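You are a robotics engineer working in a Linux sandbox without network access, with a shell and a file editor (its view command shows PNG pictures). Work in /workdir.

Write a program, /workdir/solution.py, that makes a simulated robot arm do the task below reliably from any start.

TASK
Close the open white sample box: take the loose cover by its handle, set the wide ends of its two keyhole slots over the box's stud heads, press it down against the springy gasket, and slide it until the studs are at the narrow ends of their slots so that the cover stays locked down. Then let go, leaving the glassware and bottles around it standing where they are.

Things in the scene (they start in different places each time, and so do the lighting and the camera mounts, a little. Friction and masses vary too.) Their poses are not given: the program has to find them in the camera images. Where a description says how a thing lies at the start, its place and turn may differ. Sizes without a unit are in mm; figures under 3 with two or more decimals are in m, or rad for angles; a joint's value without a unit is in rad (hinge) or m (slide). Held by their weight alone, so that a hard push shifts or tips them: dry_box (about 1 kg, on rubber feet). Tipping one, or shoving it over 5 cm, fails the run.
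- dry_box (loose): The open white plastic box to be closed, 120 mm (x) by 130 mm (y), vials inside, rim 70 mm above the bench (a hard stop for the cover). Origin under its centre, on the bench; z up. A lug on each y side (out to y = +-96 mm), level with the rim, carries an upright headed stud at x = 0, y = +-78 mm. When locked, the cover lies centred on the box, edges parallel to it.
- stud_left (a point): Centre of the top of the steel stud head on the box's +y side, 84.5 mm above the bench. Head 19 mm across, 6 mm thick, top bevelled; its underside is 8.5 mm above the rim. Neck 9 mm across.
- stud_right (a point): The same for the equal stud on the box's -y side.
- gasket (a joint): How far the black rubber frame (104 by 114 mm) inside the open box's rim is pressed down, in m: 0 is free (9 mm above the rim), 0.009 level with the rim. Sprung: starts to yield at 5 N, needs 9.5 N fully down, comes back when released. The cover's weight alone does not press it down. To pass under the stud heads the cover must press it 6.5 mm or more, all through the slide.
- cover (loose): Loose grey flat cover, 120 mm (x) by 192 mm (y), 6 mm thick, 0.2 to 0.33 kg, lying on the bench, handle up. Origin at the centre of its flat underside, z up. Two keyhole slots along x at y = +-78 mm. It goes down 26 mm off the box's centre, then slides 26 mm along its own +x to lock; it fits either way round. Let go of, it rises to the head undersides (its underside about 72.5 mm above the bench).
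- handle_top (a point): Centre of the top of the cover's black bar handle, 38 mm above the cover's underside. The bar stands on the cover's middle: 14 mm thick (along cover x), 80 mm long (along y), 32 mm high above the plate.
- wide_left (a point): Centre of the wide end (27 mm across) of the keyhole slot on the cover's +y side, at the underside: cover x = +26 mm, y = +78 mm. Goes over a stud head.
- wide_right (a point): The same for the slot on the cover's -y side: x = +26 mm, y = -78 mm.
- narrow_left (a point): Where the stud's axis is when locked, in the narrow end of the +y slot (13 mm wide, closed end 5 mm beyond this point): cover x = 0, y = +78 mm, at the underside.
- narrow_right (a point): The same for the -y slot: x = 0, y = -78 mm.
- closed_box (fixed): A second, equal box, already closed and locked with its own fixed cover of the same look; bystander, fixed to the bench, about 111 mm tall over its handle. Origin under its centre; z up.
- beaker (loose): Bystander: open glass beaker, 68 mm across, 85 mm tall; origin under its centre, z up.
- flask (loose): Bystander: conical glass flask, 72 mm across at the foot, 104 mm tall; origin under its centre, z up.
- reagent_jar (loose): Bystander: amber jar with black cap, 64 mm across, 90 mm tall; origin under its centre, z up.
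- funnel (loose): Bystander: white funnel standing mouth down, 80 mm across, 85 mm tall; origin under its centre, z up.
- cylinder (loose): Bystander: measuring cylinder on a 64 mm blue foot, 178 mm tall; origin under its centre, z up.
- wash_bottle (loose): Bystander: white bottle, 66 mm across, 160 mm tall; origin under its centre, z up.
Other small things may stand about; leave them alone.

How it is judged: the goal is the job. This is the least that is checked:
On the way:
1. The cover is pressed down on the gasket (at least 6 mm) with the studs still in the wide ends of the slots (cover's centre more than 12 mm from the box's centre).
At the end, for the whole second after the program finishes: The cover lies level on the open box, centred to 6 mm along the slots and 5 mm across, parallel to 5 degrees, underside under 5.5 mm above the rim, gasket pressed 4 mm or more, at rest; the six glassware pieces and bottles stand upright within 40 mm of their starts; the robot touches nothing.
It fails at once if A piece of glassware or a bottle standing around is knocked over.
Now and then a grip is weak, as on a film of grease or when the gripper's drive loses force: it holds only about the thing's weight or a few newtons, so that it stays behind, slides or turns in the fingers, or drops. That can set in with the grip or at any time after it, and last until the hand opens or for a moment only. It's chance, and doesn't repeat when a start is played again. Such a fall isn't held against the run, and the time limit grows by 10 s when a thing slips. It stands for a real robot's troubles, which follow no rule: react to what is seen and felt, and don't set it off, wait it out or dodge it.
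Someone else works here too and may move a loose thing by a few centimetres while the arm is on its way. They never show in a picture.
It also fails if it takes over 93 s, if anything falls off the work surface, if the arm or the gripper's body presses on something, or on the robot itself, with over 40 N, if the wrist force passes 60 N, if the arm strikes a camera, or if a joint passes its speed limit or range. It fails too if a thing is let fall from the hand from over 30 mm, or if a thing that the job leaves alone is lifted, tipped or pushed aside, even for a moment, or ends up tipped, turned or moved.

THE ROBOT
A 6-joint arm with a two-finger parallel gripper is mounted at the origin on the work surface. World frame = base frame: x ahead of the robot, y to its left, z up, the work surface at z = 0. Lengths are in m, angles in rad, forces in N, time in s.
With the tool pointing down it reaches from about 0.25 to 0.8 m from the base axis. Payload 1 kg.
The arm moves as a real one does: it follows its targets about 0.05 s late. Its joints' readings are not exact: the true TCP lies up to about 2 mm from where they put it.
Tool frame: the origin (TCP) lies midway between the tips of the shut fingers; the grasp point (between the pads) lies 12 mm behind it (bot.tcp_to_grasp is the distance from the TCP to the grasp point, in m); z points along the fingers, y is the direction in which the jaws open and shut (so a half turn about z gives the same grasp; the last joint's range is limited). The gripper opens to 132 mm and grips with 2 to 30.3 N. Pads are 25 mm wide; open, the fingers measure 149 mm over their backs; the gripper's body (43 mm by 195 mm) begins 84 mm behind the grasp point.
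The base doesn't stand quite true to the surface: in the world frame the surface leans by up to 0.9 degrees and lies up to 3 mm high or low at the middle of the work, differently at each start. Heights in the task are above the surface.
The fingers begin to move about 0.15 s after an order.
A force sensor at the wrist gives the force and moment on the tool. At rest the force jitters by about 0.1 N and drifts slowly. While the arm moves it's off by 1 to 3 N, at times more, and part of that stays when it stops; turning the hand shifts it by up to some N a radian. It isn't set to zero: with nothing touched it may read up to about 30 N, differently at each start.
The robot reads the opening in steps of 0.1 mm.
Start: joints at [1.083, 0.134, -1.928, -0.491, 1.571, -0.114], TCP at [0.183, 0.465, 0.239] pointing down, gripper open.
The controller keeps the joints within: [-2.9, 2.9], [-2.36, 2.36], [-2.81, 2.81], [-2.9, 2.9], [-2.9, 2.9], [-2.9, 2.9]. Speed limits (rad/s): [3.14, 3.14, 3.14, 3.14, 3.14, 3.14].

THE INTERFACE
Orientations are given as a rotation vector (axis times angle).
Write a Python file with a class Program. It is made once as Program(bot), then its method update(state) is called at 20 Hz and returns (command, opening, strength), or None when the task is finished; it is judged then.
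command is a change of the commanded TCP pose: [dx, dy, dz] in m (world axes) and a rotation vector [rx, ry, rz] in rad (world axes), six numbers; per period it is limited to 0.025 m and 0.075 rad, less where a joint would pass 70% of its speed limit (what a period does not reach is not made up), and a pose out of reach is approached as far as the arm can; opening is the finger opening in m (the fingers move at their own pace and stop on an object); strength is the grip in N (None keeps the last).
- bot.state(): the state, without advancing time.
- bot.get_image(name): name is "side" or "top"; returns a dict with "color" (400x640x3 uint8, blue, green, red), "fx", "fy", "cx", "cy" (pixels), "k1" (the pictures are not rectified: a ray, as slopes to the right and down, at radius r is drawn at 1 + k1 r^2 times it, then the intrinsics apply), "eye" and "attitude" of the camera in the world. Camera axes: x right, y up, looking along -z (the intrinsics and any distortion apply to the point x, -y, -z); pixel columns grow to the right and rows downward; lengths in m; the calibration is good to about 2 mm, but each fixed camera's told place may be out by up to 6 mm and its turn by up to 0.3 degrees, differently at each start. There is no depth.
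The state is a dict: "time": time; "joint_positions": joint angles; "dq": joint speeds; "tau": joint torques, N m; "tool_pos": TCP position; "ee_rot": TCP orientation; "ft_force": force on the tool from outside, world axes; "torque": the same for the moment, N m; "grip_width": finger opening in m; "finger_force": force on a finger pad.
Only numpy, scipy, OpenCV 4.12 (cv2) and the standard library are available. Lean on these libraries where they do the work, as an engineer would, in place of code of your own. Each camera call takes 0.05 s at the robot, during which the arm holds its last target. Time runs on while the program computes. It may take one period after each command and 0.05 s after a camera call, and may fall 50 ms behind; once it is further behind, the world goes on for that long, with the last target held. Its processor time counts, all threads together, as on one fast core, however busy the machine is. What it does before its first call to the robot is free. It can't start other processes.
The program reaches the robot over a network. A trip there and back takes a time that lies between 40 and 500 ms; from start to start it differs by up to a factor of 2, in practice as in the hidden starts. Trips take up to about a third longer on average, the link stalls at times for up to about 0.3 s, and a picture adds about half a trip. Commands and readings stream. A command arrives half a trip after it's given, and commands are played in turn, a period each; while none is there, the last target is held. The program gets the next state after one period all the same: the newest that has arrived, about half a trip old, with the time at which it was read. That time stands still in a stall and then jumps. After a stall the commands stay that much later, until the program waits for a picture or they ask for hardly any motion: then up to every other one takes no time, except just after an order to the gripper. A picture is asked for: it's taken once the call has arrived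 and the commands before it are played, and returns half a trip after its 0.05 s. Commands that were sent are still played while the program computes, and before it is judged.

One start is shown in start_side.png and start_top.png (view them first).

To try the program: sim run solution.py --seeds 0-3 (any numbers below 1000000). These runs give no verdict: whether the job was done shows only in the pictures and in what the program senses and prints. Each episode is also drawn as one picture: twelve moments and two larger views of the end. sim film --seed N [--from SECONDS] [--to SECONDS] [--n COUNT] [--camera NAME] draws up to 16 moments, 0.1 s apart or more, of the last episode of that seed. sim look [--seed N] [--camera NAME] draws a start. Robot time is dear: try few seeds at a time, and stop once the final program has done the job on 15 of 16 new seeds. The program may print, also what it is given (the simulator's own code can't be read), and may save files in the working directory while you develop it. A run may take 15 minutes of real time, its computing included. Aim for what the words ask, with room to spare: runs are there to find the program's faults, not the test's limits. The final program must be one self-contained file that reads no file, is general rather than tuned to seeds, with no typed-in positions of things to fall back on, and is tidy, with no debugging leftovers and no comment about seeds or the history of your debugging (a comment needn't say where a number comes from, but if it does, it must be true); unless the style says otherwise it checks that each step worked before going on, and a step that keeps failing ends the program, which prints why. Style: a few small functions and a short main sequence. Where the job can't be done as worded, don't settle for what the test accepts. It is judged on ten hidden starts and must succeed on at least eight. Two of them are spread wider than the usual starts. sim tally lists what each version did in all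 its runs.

View /workdir/start_side.png

View /workdir/start_top.png

```bash
cd /workdir; ls -la; sim --help; sim run --help; sim look --help; nproc; python3 -c "import cv2,scipy,numpy;print(cv2.__version__,scipy.__version__,numpy.__version__)"
```

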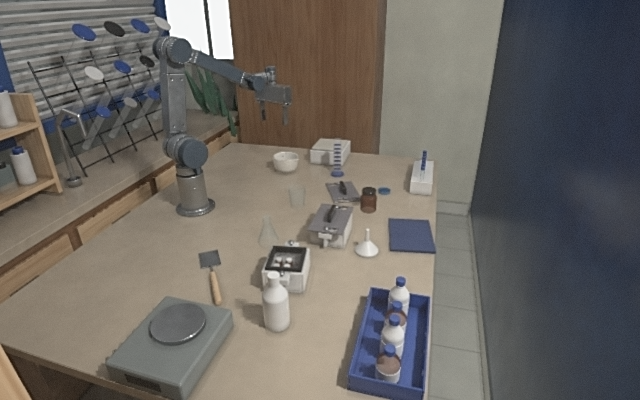

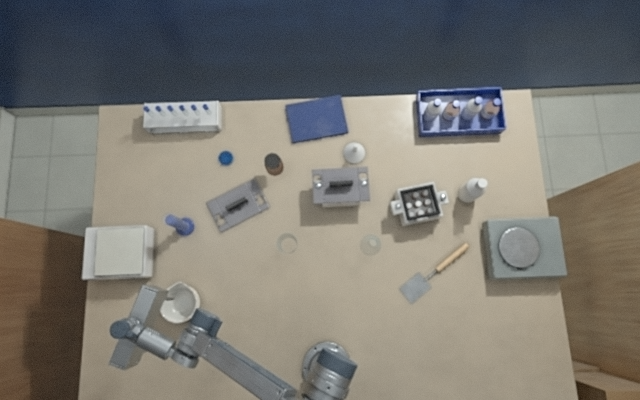

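```text
total 688
drwxr-xr-x  3 agent agent   4096 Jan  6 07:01 .
drwxr-xr-x 23 root  root    4096 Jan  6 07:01 ..
drwxr-xr-x  2 agent agent   4096 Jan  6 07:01 pics
-rw-r--r--  1 agent agent 352945 Jan  1  1970 start_side.png
-rw-r--r--  1 agent agent 335651 Jan  1  1970 start_top.png
usage: sim [-h] {run,look,film,tally} ...

positional arguments:
  {run,look,film,tally}

options:
  -h, --help            show this help message and exit
usage: sim run [-h] [--seeds SEEDS] [--film] program

positional arguments:
  program

options:
  -h, --help     show this help message and exit
  --seeds SEEDS
  --film
usage: sim look [-h] [--seed SEED] [--camera CAMERA]

options:
  -h, --help       show this help message and exit
  --seed SEED
  --camera CAMERA
4
4.12.0 1.16.1 2.3.5
```

```bash
cd /workdir; sim film --help; sim tally; for s in 1 2 3; do sim look --seed $s; done; ls pics
cat > probe.py <<'E'
import numpy as np, cv2, pickle, time, os
class Program:
    def __init__(s,bot):
        s.bot=bot
        print([a for a in dir(bot) if not a.startswith('_')], bot.tcp_to_grasp)
        st=bot.state(); print(st)
        d={}
        for n in ('top','side'):
            d[n]=[bot.get_image(n) for i in range(3)]
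            print({k:v for k,v in d[n][0].items() if k!='color'}, bot.state()['time'])
        os.makedirs('data',exist_ok=True)
        pickle.dump(d,open('data/p%d.pkl'%len(os.listdir('data')),'wb'))
    def update(s,st): return None
E
sim run probe.py --seeds 0-1; ls data pics
```

```text
usage: sim film [-h] [--seed SEED] [--from START] [--to STOP] [--n N]
                [--camera CAMERA]

options:
  -h, --help       show this help message and exit
  --seed SEED
  --from START
  --to STOP
  --n N
  --camera CAMERA
no runs yet
picture: /workdir/pics/look_1.png
picture: /workdir/pics/look_2.png
picture: /workdir/pics/look_3.png
look_1.png
look_2.png
look_3.png
seed 0: ran (5.48 s)
  peaks (forces smoothed over 0.04 s; joint_speed as a share of its limit): {'wrist_N': 0.03, 'joint_speed': 0.0}
  printed:
    ['Unreachable', 'get_image', 'state', 'tcp_to_grasp'] 0.0115
    {'time': 0.0, 'joint_positions': array([ 1.08319325,  0.13447111, -1.92832249, -0.49063003,  1.57080168,
           -0.11382146]), 'dq': array([ 0.0014588 , -0.00085549,  0.00099917, -0.00123118, -0.00232001,
           -0.00028436]), 'tau': array([-5.33563167e-03, -1.69783373e+01,  1.26450723e+01, -1.95607712e+00,
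           -9.43871507e-03,  1.16472449e-02]), 'tool_pos': array([0.18249001, 0.46526999, 0.23804479]), 'ee_rot': array([ 2.59499031e+00,  1.76964786e+00, -1.90383108e-03]), 'ft_force': array([  4.13857411,   8.02008108, -13.43782907]), 'torque': array([ 0.19678076, -0.24553015, -0.08529908]), 'finger_force': 0.0, 'grip_width': 0.131758}
    {'fx': 436.6076268860687, 'fy': 436.6076268860687, 'cx': 322.92354978276444, 'cy': 200.85810091316313, 'k1': 0.03461467756735874, 'eye': array([ 0.24958342, -0.02928873,  1.51507677]), 'attitude': array([ 0.16103577, -0.15045544, -1.5731812 ])} 1.875
    {'fx': 393.9322177725278, 'fy': 393.9322177725278, 'cx': 314.969372176292, 'cy': 199.21483347089662, 'k1': -0.07078766573537576, 'eye': array([ 0.8791746 , -1.24002284,  0.70081686]), 'attitude': array([1.11162667, 0.14476683, 0.25402294])} 3.9083
seed 1: ran (5.61 s)
  peaks (forces smoothed over 0.04 s; joint_speed as a share of its limit): {'wrist_N': 0.02, 'joint_speed': 0.0}
  printed:
    ['Unreachable', 'get_image', 'state', 'tcp_to_grasp'] 0.0115
    {'time': 0.0, 'joint_positions': array([ 1.08321081,  0.1344723 , -1.92932721, -0.49063561,  1.57080719,
           -0.1137952 ]), 'dq': array([-0.00034976,  0.00076313, -0.00224587,  0.00082003,  0.00335029,
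            0.00236628]), 'tau': array([ -0.13230431, -16.7185124 ,   9.62185141,  -1.9606921 ,
             0.01799192,   0.02713344]), 'tool_pos': array([0.18230599, 0.46494411, 0.23759524]), 'ee_rot': array([ 2.59461599,  1.76937604, -0.00329739]), 'ft_force': array([ 1.21248564, -7.59890444, -3.46386127]), 'torque': array([-0.07890427,  0.03340576, -0.09193348]), 'finger_force': 0.0, 'grip_width': 0.131758}
    {'fx': 436.6076268860687, 'fy': 436.6076268860687, 'cx': 322.92354978276444, 'cy': 200.85810091316313, 'k1': 0.03461467756735874, 'eye': array([ 0.25076019, -0.0048044 ,  1.53696909]), 'attitude': array([ 0.1551487 , -0.14811095, -1.60295831])} 1.875
    {'fx': 393.9322177725278, 'fy': 393.9322177725278, 'cx': 314.969372176292, 'cy': 199.21483347089662, 'k1': -0.07078766573537576, 'eye': array([ 0.88752052, -1.21920607,  0.71938769]), 'attitude': array([1.08770652, 0.17656814, 0.21308364])} 4.1083
2 run
data:
p0.pkl
p1.pkl

pics:
look_1.png
look_2.png
look_3.png
```

View /workdir/pics/look_1.png

View /workdir/pics/look_2.png

View /workdir/pics/look_3.png

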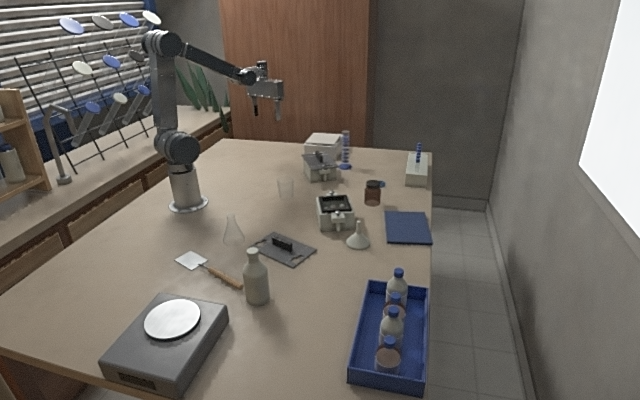

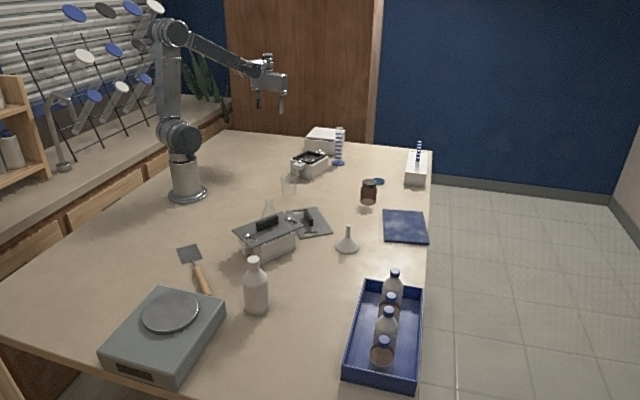

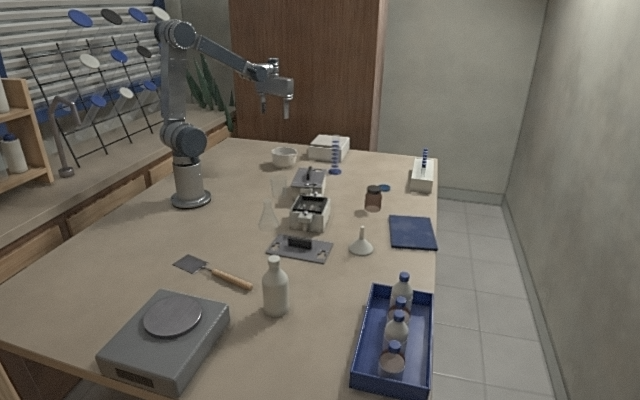

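```bash
cd /workdir; mkdir -p looks; for s in $(seq 0 23); do sim look --seed $s --camera top >/dev/null; cp $(ls -t pics/*.png|head -1) looks/top_$s.png; done; ls pics | head -40; sim tally
python3 -c "
import cv2,numpy as np,pickle
ims=[cv2.imread('looks/top_%d.png'%s) for s in range(24)];print(ims[0].shape)
c=[cv2.resize(i[120:300,150:510],None,fx=1.4,fy=1.4,interpolation=cv2.INTER_CUBIC) for i in ims]
cv2.imwrite('m.png',np.vstack([np.hstack(c[i*4:i*4+4]) for i in range(6)]))
d=pickle.load(open('data/p0.pkl','rb'))
a=cv2.resize(d['top'][0]['color'][140:260,190:470],None,fx=6,fy=6,interpolation=cv2.INTER_CUBIC)
b=cv2.resize(d['side'][0]['color'][160:310,180:460],None,fx=6,fy=6,interpolation=cv2.INTER_CUBIC)
cv2.imwrite('z.png',np.vstack([a,b]))
print(np.std(d['top'][0]['color'].astype(float)-d['top'][1]['color']))
"
```

View /workdir/m.png

View /workdir/z.png

```text
look_1.png
look_10.png
look_11.png
look_12.png
look_13.png
look_14.png
look_15.png
look_16.png
look_17.png
look_18.png
look_19.png
look_2.png
look_20.png
look_21.png
look_22.png
look_23.png
look_24.png
look_25.png
look_26.png
look_27.png
look_3.png
look_4.png
look_5.png
look_6.png
look_7.png
look_8.png
look_9.png
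version 1, probe.py: 2 runs, on seeds 0-1; peak wrist force 0 N, highest fall 0 mm, largest shift of a thing to be left alone 0 mm
The program as it stands hasn't run.
(400, 640, 3)
2.781051066226093
```

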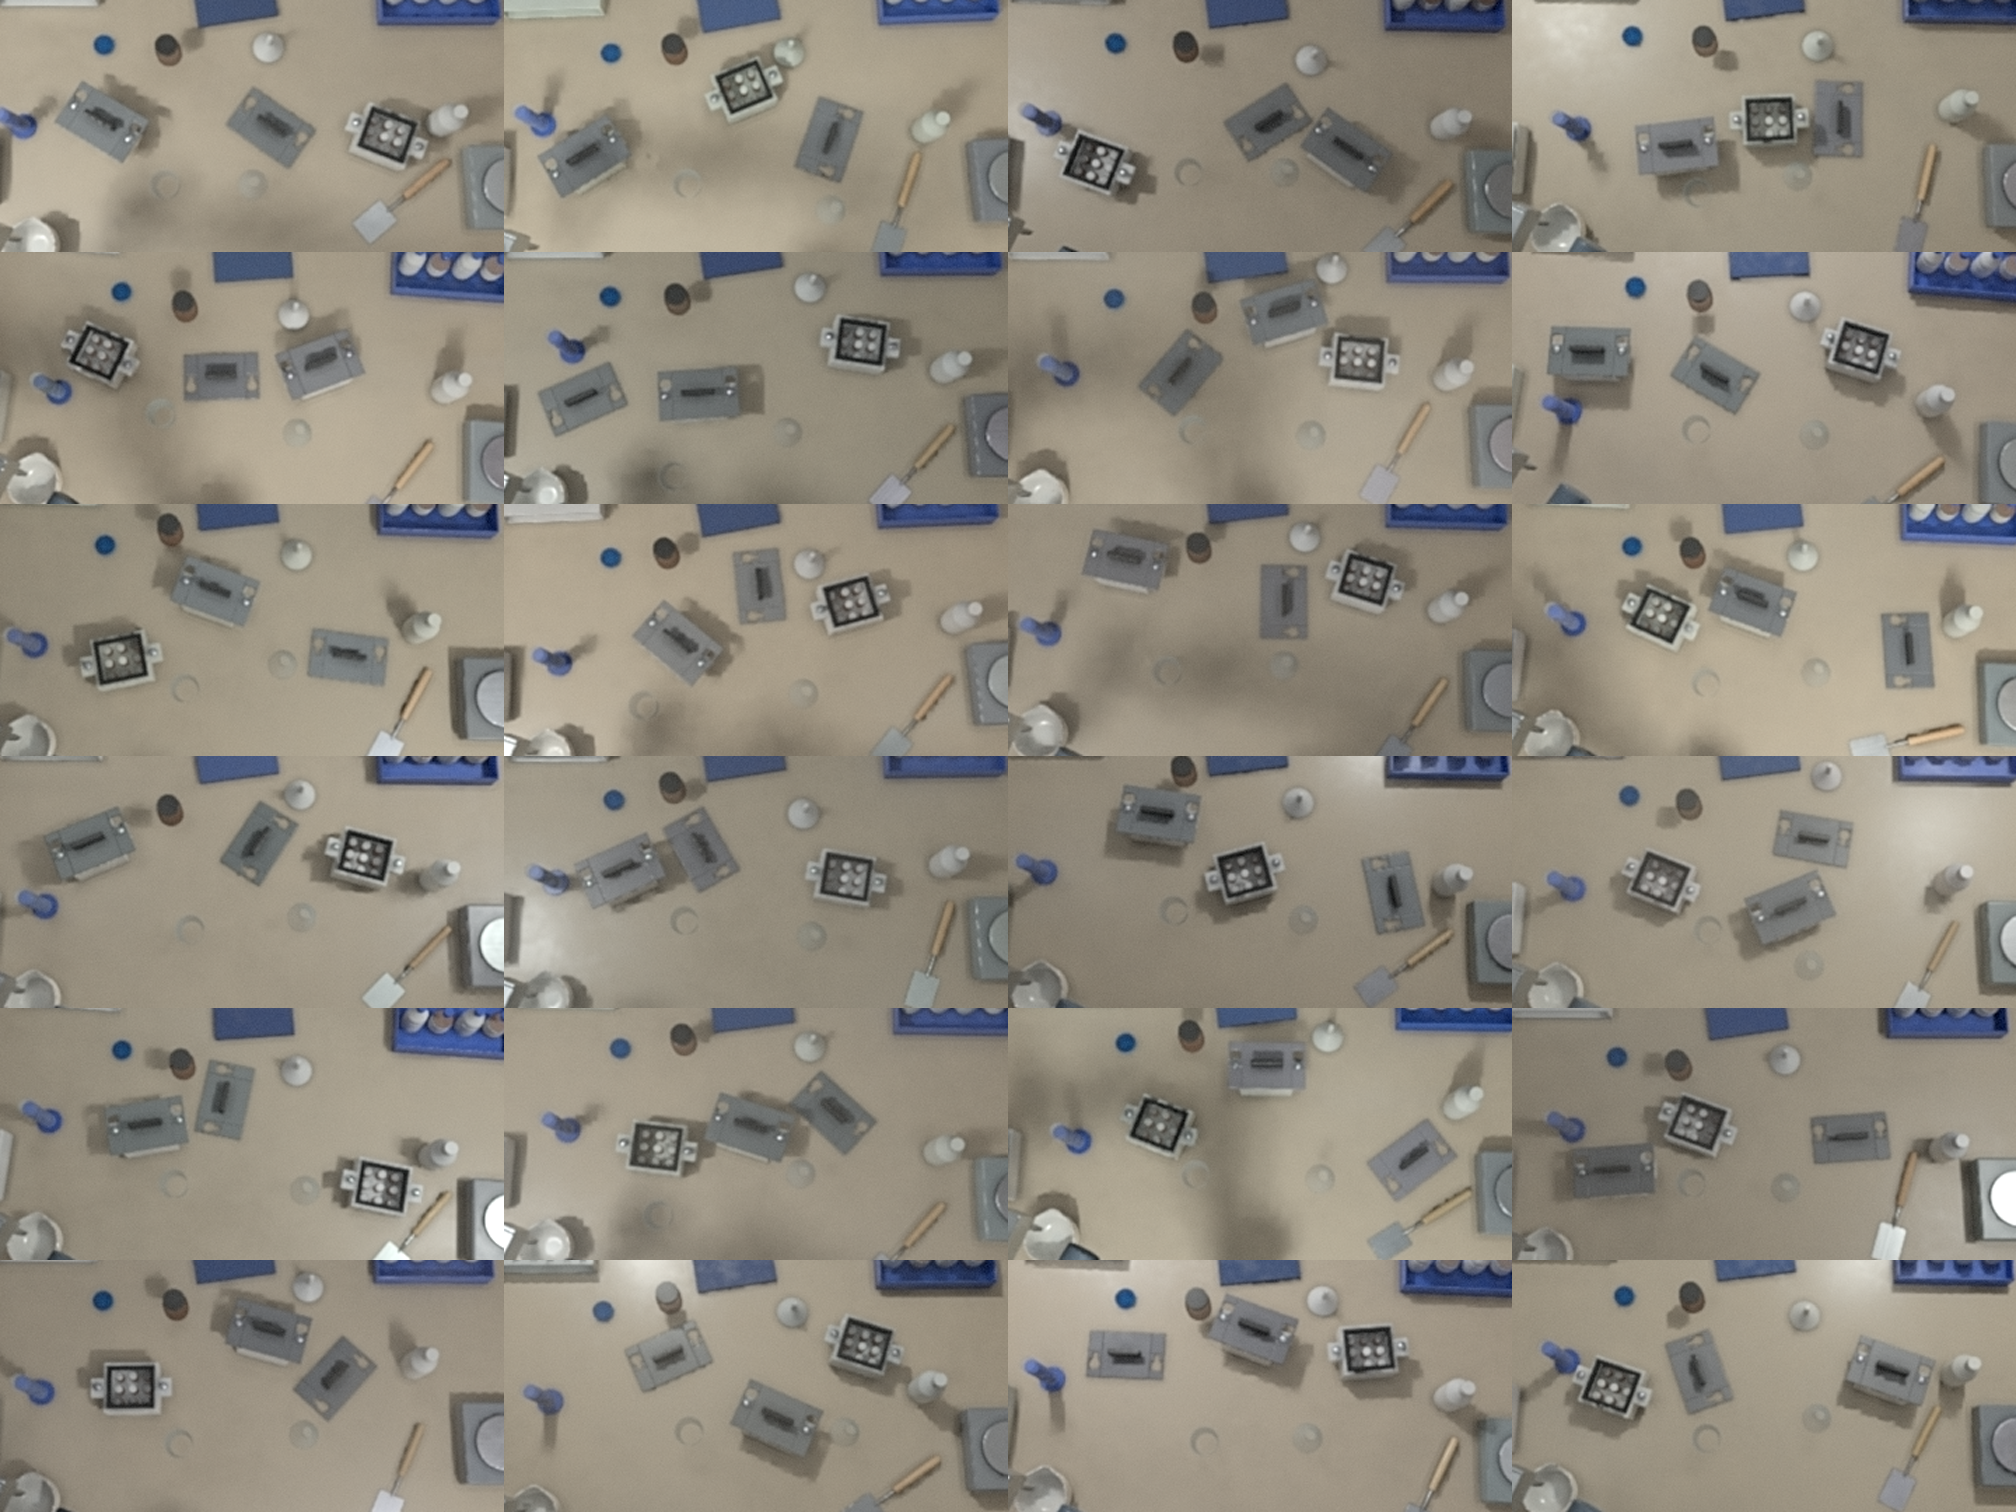

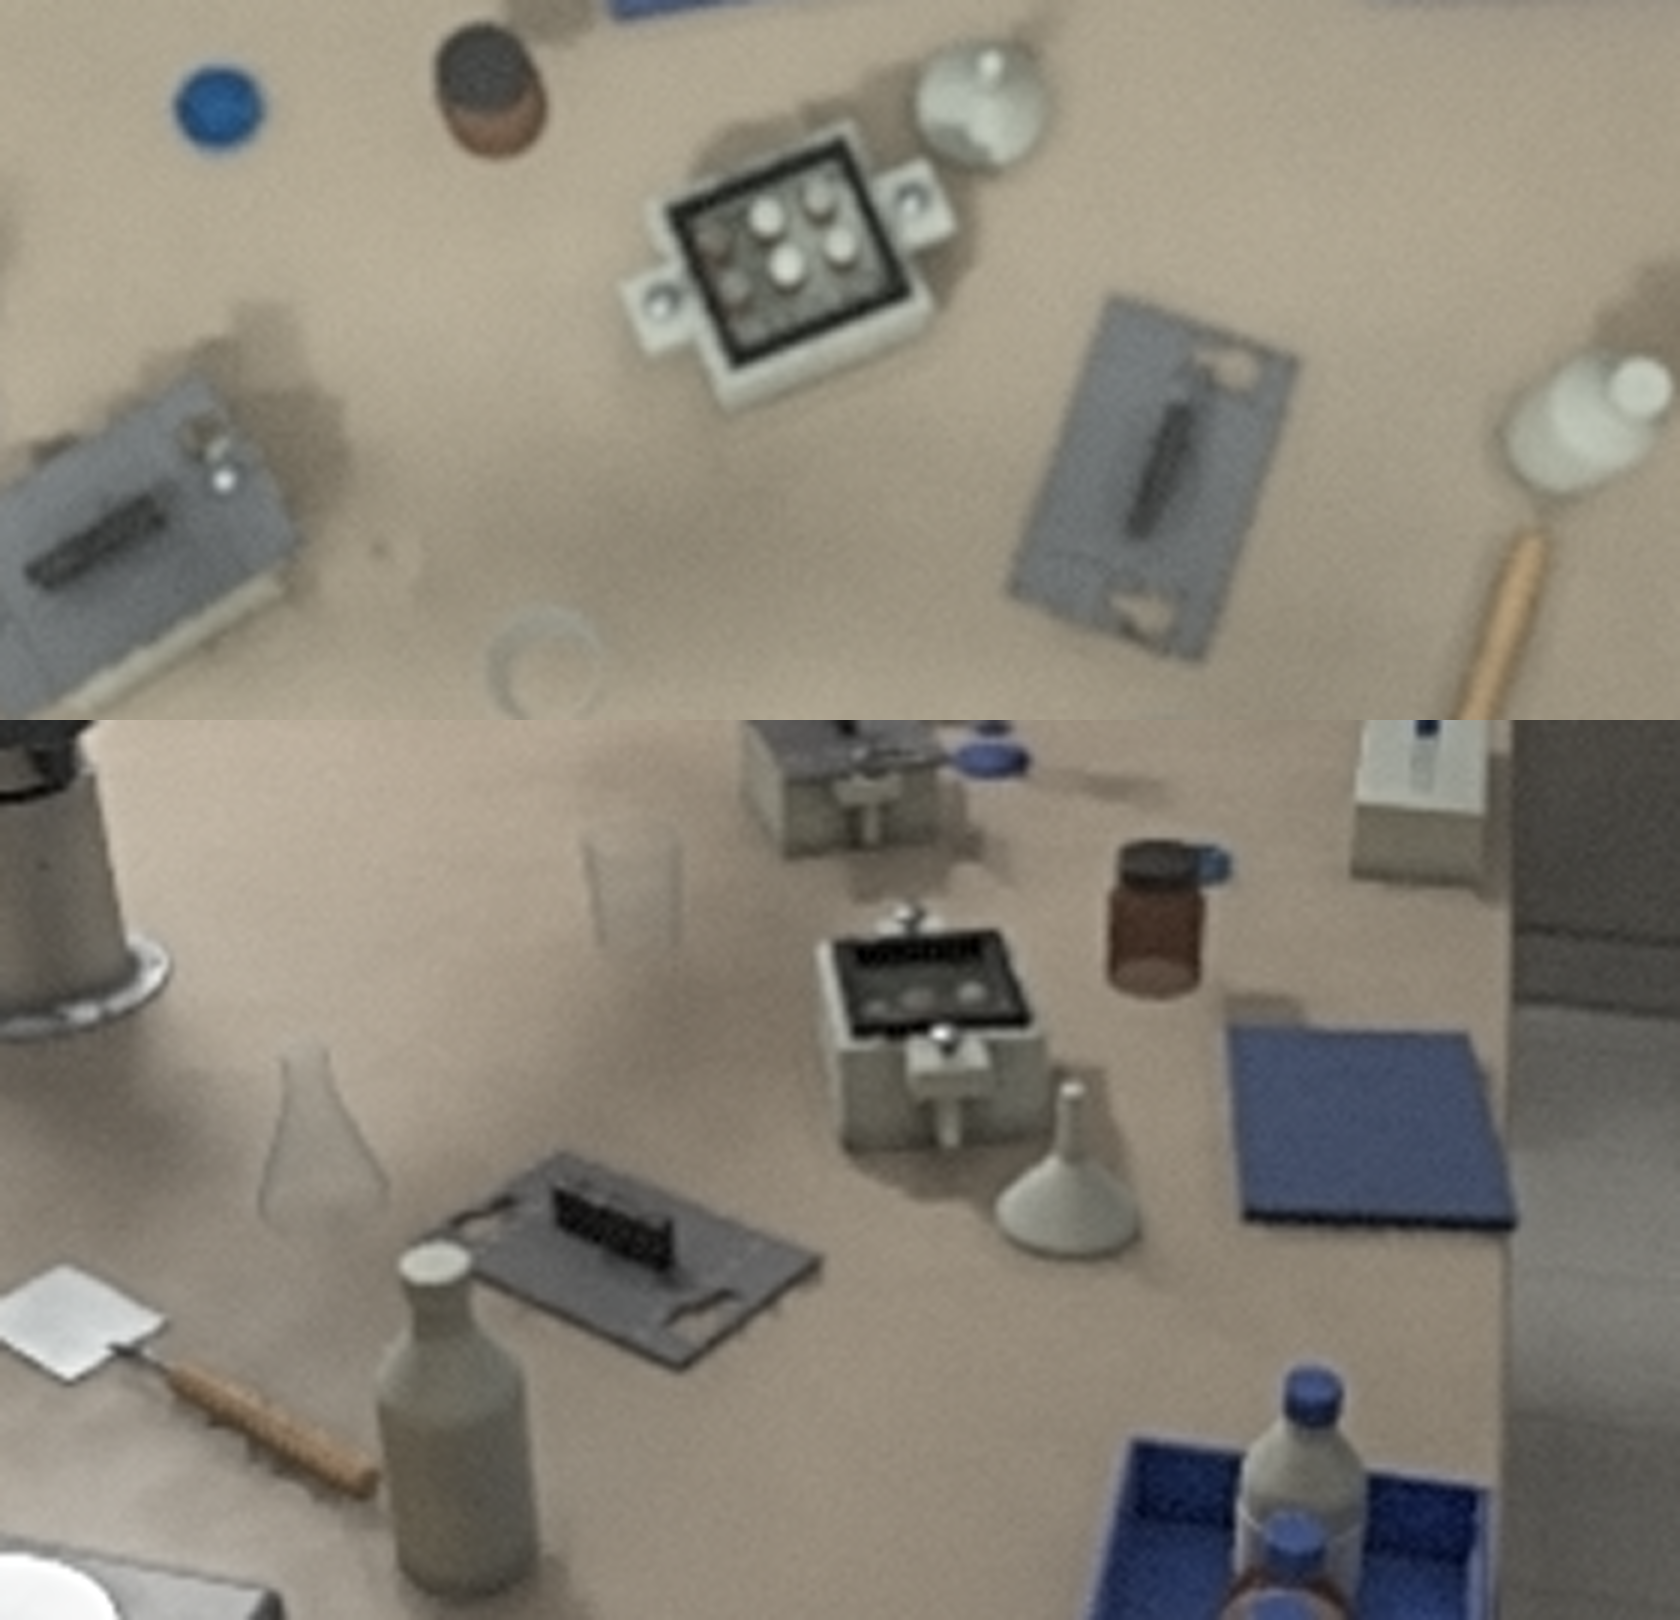

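```bash
cd /workdir; for s in $(seq 24 71); do sim look --seed $s --camera top >/dev/null; mv $(ls -t pics/look*.png|head -1) looks/top_$s.png; done; rm pics/look*
python3 -c "
import cv2,numpy as np,pickle
out=[]
for s,(x,y) in [(21,(265,188)),(2,(218,235)),(0,(425,218)),(6,(272,206)),(19,(390,212)),(12,(335,182)),(16,(420,247)),(10,(233,160))]:
    i=cv2.imread('looks/top_%d.png'%s)[y-40:y+40,x-40:x+40]
    f=np.log(i.astype(np.float32)+20)
    g=f[...,2]*1.0; h=f[...,2]-f[...,0]
    n=lambda a:cv2.cvtColor(cv2.normalize(a,None,0,255,cv2.NORM_MINMAX).astype(np.uint8),cv2.COLOR_GRAY2BGR)
    out.append(cv2.resize(np.vstack([i,n(g),n(h)]),None,fx=3,fy=3,interpolation=cv2.INTER_CUBIC))
cv2.imwrite('z.png',np.hstack(out))
ims=[cv2.imread('looks/top_%d.png'%s) for s in range(24,72)]
c=[i[110:300,140:520] for i in ims]
cv2.imwrite('m.png',np.vstack([np.hstack(c[i*6:i*6+6]) for i in range(8)]))
"
```

View /workdir/z.png

View /workdir/m.png

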